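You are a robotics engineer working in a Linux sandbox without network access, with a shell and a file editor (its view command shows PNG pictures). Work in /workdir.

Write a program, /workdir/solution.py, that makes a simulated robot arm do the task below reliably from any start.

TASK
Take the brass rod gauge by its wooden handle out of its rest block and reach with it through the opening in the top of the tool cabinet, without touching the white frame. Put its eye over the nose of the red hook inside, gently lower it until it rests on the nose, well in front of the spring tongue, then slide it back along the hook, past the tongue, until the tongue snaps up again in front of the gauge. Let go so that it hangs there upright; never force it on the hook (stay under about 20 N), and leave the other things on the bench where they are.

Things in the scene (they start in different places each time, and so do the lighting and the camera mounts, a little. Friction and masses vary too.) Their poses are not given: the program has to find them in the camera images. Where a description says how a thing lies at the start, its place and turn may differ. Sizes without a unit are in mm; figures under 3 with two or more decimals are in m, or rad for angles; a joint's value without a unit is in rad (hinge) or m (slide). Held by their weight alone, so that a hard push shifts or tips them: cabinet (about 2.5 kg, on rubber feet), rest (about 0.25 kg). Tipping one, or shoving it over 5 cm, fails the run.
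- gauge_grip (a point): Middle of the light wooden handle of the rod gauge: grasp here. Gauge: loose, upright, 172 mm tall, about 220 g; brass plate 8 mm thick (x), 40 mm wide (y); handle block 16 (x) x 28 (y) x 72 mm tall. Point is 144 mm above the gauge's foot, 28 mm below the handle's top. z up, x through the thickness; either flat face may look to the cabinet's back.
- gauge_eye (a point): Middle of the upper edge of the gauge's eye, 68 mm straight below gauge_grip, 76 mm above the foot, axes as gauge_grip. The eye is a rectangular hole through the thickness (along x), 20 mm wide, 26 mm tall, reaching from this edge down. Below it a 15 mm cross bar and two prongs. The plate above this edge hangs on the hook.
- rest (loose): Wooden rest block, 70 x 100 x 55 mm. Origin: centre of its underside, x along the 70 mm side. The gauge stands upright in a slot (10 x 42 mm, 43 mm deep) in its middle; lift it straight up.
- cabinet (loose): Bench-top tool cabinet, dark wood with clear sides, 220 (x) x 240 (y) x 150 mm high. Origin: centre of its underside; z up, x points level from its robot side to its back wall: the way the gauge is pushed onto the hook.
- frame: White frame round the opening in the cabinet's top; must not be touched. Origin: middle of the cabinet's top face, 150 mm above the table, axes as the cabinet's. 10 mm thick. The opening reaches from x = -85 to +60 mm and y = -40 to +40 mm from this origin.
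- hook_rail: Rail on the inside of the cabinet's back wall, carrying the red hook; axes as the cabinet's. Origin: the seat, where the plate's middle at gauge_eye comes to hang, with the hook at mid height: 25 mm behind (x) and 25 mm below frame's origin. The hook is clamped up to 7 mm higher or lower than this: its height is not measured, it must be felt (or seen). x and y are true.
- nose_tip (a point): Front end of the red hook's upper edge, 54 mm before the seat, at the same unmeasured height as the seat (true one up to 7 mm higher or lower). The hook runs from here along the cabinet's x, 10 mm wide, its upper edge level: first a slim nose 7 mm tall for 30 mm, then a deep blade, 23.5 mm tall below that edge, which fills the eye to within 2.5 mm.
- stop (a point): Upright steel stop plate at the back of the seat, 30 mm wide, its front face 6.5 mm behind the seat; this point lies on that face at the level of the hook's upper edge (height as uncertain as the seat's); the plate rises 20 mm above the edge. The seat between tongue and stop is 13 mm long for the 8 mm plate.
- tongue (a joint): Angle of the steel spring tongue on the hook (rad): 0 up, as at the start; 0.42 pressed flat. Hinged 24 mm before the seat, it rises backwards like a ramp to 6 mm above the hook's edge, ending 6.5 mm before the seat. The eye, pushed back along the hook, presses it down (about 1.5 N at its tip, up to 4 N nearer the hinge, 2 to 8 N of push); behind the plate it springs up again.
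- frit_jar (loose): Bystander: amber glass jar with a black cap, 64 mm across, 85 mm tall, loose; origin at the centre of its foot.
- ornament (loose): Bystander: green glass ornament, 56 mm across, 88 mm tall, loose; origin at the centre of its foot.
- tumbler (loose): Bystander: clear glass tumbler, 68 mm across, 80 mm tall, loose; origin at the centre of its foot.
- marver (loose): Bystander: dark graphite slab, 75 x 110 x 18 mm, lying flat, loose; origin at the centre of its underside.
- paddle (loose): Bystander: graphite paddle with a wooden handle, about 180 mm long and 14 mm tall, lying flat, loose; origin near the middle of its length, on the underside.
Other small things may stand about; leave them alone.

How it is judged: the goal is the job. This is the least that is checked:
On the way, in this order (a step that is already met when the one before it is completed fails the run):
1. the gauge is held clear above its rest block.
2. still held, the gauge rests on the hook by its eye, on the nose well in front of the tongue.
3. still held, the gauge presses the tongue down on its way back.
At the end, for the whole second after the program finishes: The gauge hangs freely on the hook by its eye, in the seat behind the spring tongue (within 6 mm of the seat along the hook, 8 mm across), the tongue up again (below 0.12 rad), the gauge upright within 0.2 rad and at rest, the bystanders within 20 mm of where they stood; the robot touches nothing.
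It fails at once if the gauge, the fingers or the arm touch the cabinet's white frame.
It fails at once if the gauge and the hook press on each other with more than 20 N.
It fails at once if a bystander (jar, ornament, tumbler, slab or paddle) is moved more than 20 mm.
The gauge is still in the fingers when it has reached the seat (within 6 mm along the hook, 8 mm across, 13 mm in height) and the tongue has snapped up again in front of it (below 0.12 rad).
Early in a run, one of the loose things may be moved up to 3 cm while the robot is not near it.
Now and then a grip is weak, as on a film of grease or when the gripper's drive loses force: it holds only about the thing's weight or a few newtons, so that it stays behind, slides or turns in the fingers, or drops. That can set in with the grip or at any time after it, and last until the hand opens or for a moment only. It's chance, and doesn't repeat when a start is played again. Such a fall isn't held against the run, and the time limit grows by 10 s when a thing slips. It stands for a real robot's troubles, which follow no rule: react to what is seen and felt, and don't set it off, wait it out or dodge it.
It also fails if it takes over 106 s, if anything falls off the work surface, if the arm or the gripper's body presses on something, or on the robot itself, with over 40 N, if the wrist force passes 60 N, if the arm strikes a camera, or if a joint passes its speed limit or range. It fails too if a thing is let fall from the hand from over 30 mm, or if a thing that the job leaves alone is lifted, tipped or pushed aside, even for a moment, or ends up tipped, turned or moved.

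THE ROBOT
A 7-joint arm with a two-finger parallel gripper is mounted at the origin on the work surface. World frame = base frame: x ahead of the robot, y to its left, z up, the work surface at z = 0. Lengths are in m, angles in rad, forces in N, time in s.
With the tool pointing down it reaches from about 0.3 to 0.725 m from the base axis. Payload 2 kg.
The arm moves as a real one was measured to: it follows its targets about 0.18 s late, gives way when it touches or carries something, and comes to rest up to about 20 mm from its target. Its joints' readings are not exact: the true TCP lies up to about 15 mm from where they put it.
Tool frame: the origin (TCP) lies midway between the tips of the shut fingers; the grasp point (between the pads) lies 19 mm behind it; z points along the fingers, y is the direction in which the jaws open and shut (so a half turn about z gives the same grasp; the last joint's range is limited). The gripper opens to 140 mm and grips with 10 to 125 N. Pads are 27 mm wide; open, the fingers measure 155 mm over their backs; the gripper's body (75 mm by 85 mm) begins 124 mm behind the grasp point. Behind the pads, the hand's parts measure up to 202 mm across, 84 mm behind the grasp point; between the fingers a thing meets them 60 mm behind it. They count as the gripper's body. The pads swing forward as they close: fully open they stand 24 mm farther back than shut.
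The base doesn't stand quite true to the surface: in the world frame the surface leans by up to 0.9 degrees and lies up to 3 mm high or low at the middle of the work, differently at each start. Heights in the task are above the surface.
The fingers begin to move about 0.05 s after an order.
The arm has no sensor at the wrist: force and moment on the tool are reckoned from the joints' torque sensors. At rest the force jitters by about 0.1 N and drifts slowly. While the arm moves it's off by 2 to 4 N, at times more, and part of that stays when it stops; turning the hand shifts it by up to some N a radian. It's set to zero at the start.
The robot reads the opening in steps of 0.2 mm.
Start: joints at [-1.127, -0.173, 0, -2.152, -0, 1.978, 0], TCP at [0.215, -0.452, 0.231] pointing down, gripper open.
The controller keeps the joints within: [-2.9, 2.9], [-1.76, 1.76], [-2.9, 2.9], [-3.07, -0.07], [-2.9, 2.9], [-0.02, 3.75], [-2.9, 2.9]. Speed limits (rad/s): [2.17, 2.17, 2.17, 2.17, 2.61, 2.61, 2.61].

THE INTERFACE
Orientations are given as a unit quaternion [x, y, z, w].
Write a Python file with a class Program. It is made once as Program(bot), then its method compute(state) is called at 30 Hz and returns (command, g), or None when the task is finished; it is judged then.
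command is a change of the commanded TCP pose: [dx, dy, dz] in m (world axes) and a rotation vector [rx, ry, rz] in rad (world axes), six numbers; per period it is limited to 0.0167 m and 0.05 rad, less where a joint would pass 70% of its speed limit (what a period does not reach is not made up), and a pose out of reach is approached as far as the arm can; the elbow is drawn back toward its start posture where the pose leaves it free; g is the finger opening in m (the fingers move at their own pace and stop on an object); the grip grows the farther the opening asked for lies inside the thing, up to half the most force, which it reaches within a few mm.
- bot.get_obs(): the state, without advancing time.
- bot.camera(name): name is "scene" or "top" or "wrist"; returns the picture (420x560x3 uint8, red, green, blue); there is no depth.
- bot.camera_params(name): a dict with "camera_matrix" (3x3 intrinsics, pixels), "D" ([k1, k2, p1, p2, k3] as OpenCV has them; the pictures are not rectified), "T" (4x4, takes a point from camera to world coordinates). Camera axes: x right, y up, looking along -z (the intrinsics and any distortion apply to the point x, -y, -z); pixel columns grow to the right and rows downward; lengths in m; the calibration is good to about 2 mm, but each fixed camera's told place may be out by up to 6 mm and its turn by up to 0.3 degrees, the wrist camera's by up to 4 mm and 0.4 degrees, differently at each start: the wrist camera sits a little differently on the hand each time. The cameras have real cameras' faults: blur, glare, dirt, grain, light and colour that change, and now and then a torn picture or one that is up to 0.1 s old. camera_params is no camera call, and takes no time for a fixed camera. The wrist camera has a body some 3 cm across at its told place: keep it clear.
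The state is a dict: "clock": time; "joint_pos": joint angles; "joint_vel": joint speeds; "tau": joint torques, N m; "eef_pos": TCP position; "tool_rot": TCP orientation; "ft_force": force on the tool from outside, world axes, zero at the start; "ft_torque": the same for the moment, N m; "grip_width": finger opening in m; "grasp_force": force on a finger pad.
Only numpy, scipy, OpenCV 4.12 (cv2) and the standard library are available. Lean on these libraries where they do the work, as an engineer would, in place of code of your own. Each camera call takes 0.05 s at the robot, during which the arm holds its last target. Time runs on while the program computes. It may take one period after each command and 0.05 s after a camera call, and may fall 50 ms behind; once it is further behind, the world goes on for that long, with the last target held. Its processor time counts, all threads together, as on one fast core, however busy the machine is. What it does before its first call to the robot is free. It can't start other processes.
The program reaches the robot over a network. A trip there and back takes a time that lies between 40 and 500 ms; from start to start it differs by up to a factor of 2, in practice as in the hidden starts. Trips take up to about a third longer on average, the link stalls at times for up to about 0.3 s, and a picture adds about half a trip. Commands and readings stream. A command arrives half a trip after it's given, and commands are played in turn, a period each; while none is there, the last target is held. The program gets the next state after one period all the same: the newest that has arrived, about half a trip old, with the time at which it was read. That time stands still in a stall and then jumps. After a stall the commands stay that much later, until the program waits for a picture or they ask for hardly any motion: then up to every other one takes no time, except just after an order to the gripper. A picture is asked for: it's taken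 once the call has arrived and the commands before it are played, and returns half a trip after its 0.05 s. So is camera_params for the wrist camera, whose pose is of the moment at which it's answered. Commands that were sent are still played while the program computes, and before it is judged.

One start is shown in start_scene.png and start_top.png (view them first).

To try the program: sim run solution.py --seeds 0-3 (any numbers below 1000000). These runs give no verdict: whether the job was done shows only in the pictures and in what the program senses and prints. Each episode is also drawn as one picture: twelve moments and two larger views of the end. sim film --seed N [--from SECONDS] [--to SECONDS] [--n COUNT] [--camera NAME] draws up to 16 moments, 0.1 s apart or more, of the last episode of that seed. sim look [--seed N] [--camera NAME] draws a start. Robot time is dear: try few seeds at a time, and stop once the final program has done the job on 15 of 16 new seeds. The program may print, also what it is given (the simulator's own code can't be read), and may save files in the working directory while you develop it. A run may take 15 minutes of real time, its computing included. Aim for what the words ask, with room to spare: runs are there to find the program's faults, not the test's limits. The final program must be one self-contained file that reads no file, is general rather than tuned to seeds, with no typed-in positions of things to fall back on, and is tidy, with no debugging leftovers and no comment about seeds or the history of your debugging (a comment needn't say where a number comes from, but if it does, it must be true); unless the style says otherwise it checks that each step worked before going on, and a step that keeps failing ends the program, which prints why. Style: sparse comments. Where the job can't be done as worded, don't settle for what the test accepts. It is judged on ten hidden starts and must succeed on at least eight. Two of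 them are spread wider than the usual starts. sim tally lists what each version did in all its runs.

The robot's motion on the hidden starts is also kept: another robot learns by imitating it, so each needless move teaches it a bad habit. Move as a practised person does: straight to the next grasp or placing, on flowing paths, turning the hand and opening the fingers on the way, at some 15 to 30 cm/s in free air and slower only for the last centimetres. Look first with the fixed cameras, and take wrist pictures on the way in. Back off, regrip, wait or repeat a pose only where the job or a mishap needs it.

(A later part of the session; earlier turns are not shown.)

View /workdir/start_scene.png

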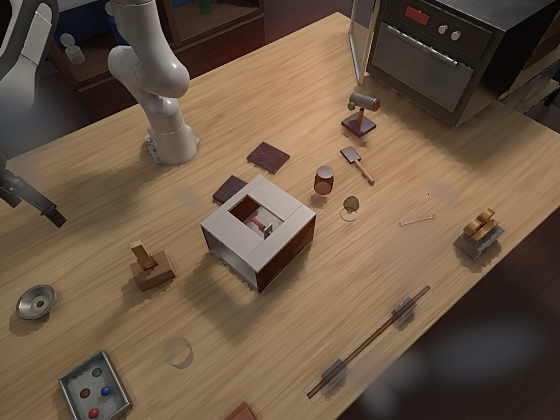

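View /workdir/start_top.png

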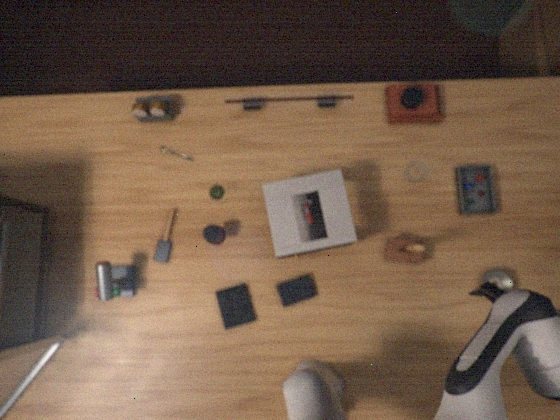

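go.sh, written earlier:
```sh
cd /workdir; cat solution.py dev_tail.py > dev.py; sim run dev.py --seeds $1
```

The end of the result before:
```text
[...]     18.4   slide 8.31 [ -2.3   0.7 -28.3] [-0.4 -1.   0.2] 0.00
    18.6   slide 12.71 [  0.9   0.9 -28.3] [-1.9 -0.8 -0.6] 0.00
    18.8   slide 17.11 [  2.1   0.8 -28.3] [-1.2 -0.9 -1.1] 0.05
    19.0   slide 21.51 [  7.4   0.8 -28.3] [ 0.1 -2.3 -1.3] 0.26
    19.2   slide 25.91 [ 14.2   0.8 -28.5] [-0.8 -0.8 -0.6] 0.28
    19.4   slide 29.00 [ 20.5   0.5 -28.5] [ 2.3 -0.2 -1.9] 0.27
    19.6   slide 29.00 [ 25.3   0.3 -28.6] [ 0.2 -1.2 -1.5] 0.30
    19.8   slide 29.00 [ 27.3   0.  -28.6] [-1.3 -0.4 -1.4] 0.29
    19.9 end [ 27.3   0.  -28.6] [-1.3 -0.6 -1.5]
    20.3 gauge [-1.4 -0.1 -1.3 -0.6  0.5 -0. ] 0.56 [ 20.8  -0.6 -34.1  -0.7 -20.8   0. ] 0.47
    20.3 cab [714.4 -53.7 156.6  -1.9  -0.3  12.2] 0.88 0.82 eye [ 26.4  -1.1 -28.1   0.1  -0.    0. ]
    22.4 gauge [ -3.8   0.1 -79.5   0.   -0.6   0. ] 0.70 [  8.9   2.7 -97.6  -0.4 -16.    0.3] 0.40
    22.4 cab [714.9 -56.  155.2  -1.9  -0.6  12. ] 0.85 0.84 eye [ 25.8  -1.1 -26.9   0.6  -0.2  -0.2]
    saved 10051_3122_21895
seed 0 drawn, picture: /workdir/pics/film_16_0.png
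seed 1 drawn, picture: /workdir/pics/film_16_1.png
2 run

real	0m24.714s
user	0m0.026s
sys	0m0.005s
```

View /workdir/pics/film_16_0.png

```bash
cd /workdir; bash go.sh 2-7 | grep -v "  slide"
```

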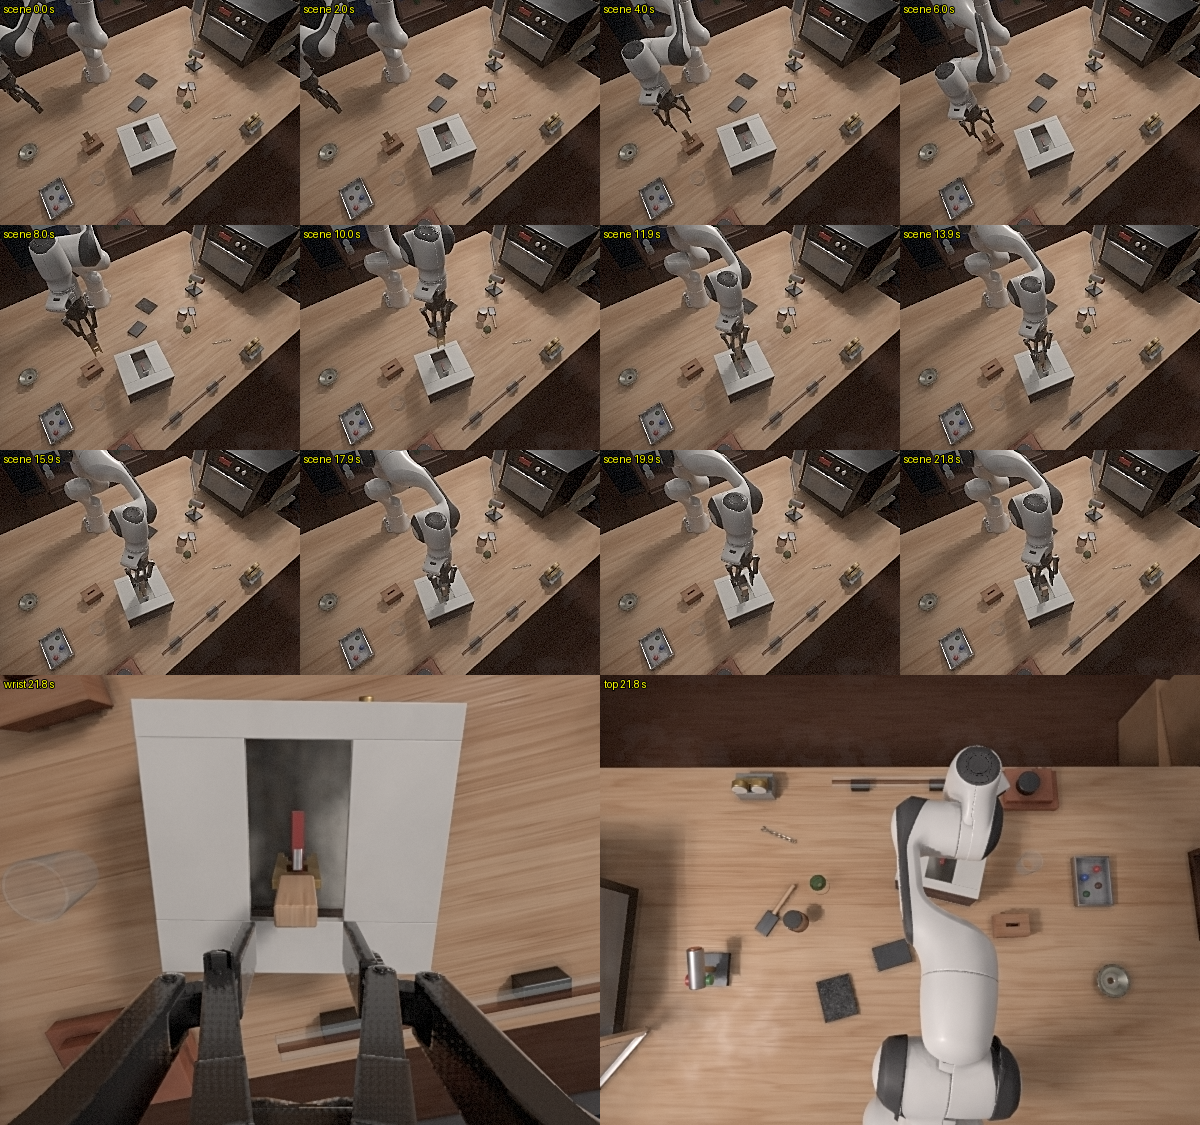

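```text
seed 2: ran (22.09 s, 0.54 s of it while the program computed)
  peaks (forces smoothed over 0.04 s; joint_speed as a share of its limit): {'wrist_N': 3.35, 'joint_speed': 0.41}
  printed:
    0.0 survey cab [574.  -11.4 150.    0.    0.  -11.5] 0.90
    0.0 survey stand [454.6 420.4  -0.    0.    0.   -8.2] 0.49
    0.0 hook -26.00
    5.5 pads [ 4.6 -0.9  0.  -0.  -0.  -0. ] 0.61
    5.5 stand [470.8 416.3   9.6   1.2  -1.4 -10.1] 0.56 0.62
    7.1 stand [468.  417.8  10.6   1.3  -1.  -10.1] 0.62 0.68
    7.1 miss [-0.4  1.6  2.2]
    10.8 gauge [-2.5  0.9  2.9  0.4 -0.1 -0.3] 0.50 [ 36.1   0.1  23.3  -0.3 -20.4  -0.3] 0.26
    10.8 cab [596.1 -10.8 157.1  -0.5  -0.7 -12.9] 0.84 0.82 eye [-76.3  -6.8 132.8   1.3   0.4   1.4]
    12.9 gauge [-2.5  0.8  3.3  0.5 -0.1 -0.5] 0.62 [-2.8  0.8  4.   0.5 -0.2 -0.6] 0.62
    12.9 cab [595.4  -8.2 156.7  -0.6  -1.  -12.7] 0.86 0.77 eye [-50.2  -2.9 -16.1  -0.2   0.5  -0.5]
    14.3 threaded [-15.1  -0.4 -16.3] [-0.2  2.6 -1.7] False
    15.1 touch [-16.6   0.2 -21.6] [-1.5 -0.2  4.1] True
    18.0 end [ 25.3  -0.7 -21.9] [ 0.1 -1.3 -0.3]
    18.4 gauge [-2.7  0.7  3.5  0.7 -0.1 -0.4] 0.65 [ 31.7  -0.4  30.    0.7 -19.5  -0.9] 0.32
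    18.4 cab [595.8  -7.2 155.8  -0.7  -1.2 -12.4] 0.84 0.79 eye [ 24.8  -2.  -20.8  -0.    0.2  -0.3]
    20.7 gauge [ -6.6  -0.2 -76.5   1.7  -0.   -1.5] 0.66 [  1.4   0.  -50.2   0.8 -19.5  -1.1] 0.47
    20.7 cab [596.3  -8.9 156.2  -0.7  -1.3 -12.6] 0.81 0.83 eye [ 24.8  -1.6 -21.1   1.1   0.   -0.9]
    saved 10068_2959_21925
seed 3: ran (21.55 s, 0.56 s of it while the program computed)
  peaks (forces smoothed over 0.04 s; joint_speed as a share of its limit): {'wrist_N': 4.5, 'joint_speed': 0.23}
  printed:
    0.0 survey cab [648.   50.2 150.    0.    0.    2.6] 0.90
    0.0 survey stand [ 392.  -238.4   -0.     0.     0.     9. ] 0.46
    0.0 hook -33.00
    3.9 pads [ 0.5 -0.7  0.   0.   0.   0. ] 0.65
    3.9 stand [ 391.3 -249.5    1.1   -1.1   -0.8    8.5] 0.54 0.59
    5.5 stand [ 392.6 -246.9    1.9   -1.2   -1.     8.6] 0.65 0.69
    5.5 miss [1.9 3.5 3. ]
    6.5 stand [ 392.1 -246.8    1.7   -1.1   -0.8    8.5] 0.73 0.67
    6.5 miss [-1.8  1.  -2.1]
    10.3 gauge [-1.6 -0.4 -1.6  0.2  0.3 -0.5] 0.55 [-1.7 -0.5 -2.2  0.3  0.7 -0.5] 0.56
    10.3 cab [672.3  33.  160.6  -1.7  -0.7   1.2] 0.79 0.80 eye [-72.7  13.1 117.4   2.1   0.5   0.8]
    12.5 gauge [-1.1 -0.2 -1.7  0.5  0.9  0.2] 0.57 [ 19.8  -1.  -30.6  -0.3 -20.    1.3] 0.45
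    12.5 cab [674.3  38.1 160.   -1.7  -1.2   1.4] 0.80 0.65 eye [-54.9  -5.4 -23.7   0.4   1.5   0.6]
    12.6 WEAK True 17.974196076393127 0.027507
    12.7 WEAK False 67.77547359466553 0.026123
    14.1 threaded [-17.2   0.3 -23.7] [-1.1  0.9 -0.2] False
    14.8 touch [-16.   -0.7 -25.7] [-2.1 -0.2  3.4] True
    17.6 end [ 28.   -1.8 -25.4] [ 1.8 -0.5  1. ]
    18.0 gauge [-2.8 -0.8 -2.2  0.3  0.   0.3] 0.69 [-2.  -0.8 -5.3  0.2 -0.1  0.3] 0.69
    18.0 cab [674.8  39.6 159.5  -1.5  -1.7   1.6] 0.77 0.82 eye [ 25.6  -3.8 -25.8  -0.4  -0.6   0.2]
    20.1 gauge [ -8.3   0.7 -77.7   1.3  -0.7   0.2] 0.63 [ 24.   -0.7 -72.    0.6 -20.5   0. ] 0.68
    20.1 cab [674.1  37.4 158.7  -1.7  -1.7   1.5] 0.92 0.78 eye [ 26.2  -1.3 -25.1   1.1  -0.6  -0.1]
    saved 9937_3052_21926
seed 4: ran (7.62 s, 0.42 s of it while the program computed)
  peaks (forces smoothed over 0.04 s; joint_speed as a share of its limit): {'wrist_N': 1.0, 'joint_speed': 0.18}
  printed:
    0.0 survey cab [569.6 121.7 150.    0.    0.  -12.1] 0.88
    0.0 survey stand [ 436.7 -199.1    0.     0.     0.    15. ] 0.55
    0.0 hook -26.00
    4.0 pads [ 1.3 -0.7  0.  -0.  -0.   0. ] 0.51
    4.0 stand [ 450.5 -211.6    6.1   -1.4    0.2   14.2] 0.52 0.57
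    5.7 stand [ 452.4 -208.4    3.2    0.6    0.4   13.1] 0.51 0.33
    6.0 stand [ 451.9 -208.7    5.1   -0.2    0.4   13.3] 0.49 0.33
    6.3 stand [ 452.2 -208.6    3.2    0.5    0.6   13.4] 0.50 0.30
    Stopped: the wrist camera does not find the gauge in its rest
    saved 10152_2732_21913
seed 5: ran (9.52 s, 0.43 s of it while the program computed)
  peaks (forces smoothed over 0.04 s; joint_speed as a share of its limit): {'wrist_N': 1.81, 'joint_speed': 0.18}
  printed:
    0.0 survey cab [576.7 -16.  150.    0.    0.   -5.8] 0.90
    0.0 survey stand [ 500.9 -336.9   -0.     0.     0.   -17.4] 0.49
    0.0 hook -33.00
    3.9 pads [-1.3 -1.2  0.  -0.  -0.  -0. ] 0.58
    3.9 stand [ 501.4 -345.6    0.1   -0.5   -0.6  -19.1] 0.53 0.62
    5.6 stand [ 503.1 -343.2   -0.8   -0.5   -0.4  -18.9] 0.53 0.57
    5.6 miss [1.7 2.9 0.8]
    6.5 stand [ 503.  -342.8   -0.3   -0.4   -0.4  -19. ] 0.54 0.58
    6.5 miss [ 0.2 -0.9  1.4]
    7.2 WEAK True 33.704867362976074 0.027334
    Stopped: dropped
    8.0 WEAK False 0.0 0.013148
    saved 9968_3167_21925
seed 6: ran (24.79 s, 0.57 s of it while the program computed)
  peaks (forces smoothed over 0.04 s; joint_speed as a share of its limit): {'wrist_N': 6.25, 'joint_speed': 0.34}
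  printed:
    0.0 survey cab [522.7 -77.4 150.    0.    0.   -3.4] 0.83
    0.0 survey stand [382.8 379.3   0.    0.    0.    7.5] 0.55
    0.0 hook -20.00
    5.6 pads [ 2.9 -1.7  0.  -0.  -0.  -0. ] 0.80
    5.6 stand [394.6 377.7  11.5   0.3  -0.7   6.3] 0.38 0.46
    7.9 stand [393.4 378.6  14.9   0.3  -0.6   6.8] 0.40 0.44
    7.9 miss [-1.3 -0.3  2.2]
    12.2 gauge [-1.6 -0.4  1.4 -0.6  0.5  0.2] 0.44 [ 19.3   0.5 -29.4  -0.5 -20.4   0.7] 0.50
    12.2 cab [551.  -89.  163.2  -0.7  -0.3  -4.8] 0.78 0.75 eye [-83.6   1.4 128.1  -0.5   0.9   0.8]
    14.6 gauge [-1.7 -0.3  2.4 -0.5  0.7  0.4] 0.54 [-3.1 -0.4  3.8 -0.5 -0.4  0.4] 0.55
    14.6 cab [549.9 -85.2 162.   -1.7  -0.4  -4.5] 0.63 0.61 eye [-49.   -5.6 -10.1   0.6   0.2   0.1]
    16.8 threaded [-13.   -1.2  -6.2] [ 0.3 -1.8 -1.1] False
    17.9 touch [-12.2  -0.3 -15.3] [-0.3  2.   4.1] True
    20.6 end [ 29.4  -0.2 -15.6] [-4.5 -0.9  0.7]
    21.1 gauge [-3.1 -0.3  3.1 -0.5  0.8  0.1] 0.57 [-3.3 -0.3  3.6 -0.4  0.8 -0. ] 0.58
    21.1 cab [551.3 -87.2 161.1   0.7  -0.5  -4.2] 0.64 0.56 eye [ 26.3   0.9 -14.2  -2.6  -0.2  -0.6]
    23.3 gauge [ -7.2   0.  -77.2   0.3   1.1   0.3] 0.69 [ -3.2   0.4 -92.4  -0.2   2.6   0.6] 0.48
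    23.3 cab [550.9 -88.  160.4  -0.5  -0.7  -4.4] 0.69 0.59 eye [ 26.1  -0.1 -12.9  -0.7   0.3  -0.3]
    saved 10026_3000_21935
seed 7: ran (24.69 s, 0.46 s of it while the program computed)
  peaks (forces smoothed over 0.04 s; joint_speed as a share of its limit): {'wrist_N': 3.75, 'joint_speed': 0.33}
  printed:
    0.0 survey cab [630.5 126.1 150.    0.    0.   -7.8] 0.92
    0.0 survey stand [369.  249.9   0.    0.    0.   11.8] 0.44
    0.0 hook -30.50
    4.9 pads [ 3.6 -0.   0.  -0.  -0.  -0. ] 0.60
    4.9 stand [385.3 240.6  10.5  -0.2  -1.8  11.4] 0.50 0.61
    6.5 stand [383.  246.3  10.3   0.4  -1.7  11.5] 0.51 0.62
    6.5 miss [-1.3  4.2  0.5]
    9.2 stand [383.5 245.7   9.5   0.4  -1.5  11.4] 0.58 0.62
    9.2 miss [ 1.9 -4.1  0.5]
    9.8 stand [383.7 244.5   9.6   0.3  -1.6  11.4] 0.53 0.62
    9.8 miss [-0.2  0.8  1.1]
    13.5 gauge [-1.5  1.   1.7  0.8  0.2 -0.2] 0.57 [ 20.7  -0.1 -29.9  -0.4 -20.7   1.2] 0.45
    13.5 cab [623.7 108.1 162.1   0.3  -0.5  -8.6] 0.89 0.83 eye [-42.7  19.  119.7  -0.2   0.8   1.6]
    15.7 gauge [-1.9  1.2  2.4  0.8  0.1  0.5] 0.61 [-4.   1.   8.4  1.  -0.9  0.7] 0.62
    15.7 cab [624.1 112.  161.9  -0.1  -0.9  -8.5] 0.86 0.66 eye [-55.   -2.  -19.5   0.6   0.7  -0.3]
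    17.2 threaded [-16.5  -2.  -20.7] [-0.9  0.3 -1.1] False
    18.0 touch [-16.    0.8 -25.9] [-0.3  1.   3.9] True
    20.8 end [ 27.3  -0.1 -26. ] [-0.  -0.6  1.2]
    21.1 gauge [-2.   1.2  3.2  0.8  0.5  0.4] 0.66 [-3.   1.1  6.3  0.9  0.3  0.6] 0.68
    21.1 cab [624.7 112.7 160.9  -0.6  -1.4  -8.4] 0.85 0.70 eye [ 26.6  -0.7 -24.5   0.4   0.7  -0.3]
    23.2 gauge [ -3.6  -2.1 -77.    1.2   0.3   0.2] 0.64 [  4.8   0.2 -49.9   0.9 -19.5   0.2] 0.56
    23.2 cab [625.1 110.2 161.3   0.4  -1.4  -8.5] 0.90 0.80 eye [ 26.9  -1.8 -24.7  -0.2   0.1  -0.2]
    saved 9775_3207_21947
seed 2 drawn, picture: /workdir/pics/film_22_2.png
seed 3 drawn, picture: /workdir/pics/film_22_3.png
seed 4 drawn, picture: /workdir/pics/film_22_4.png
seed 5 drawn, picture: /workdir/pics/film_22_5.png
seed 6 drawn, picture: /workdir/pics/film_22_6.png
seed 7 drawn, picture: /workdir/pics/film_22_7.png
6 run
```

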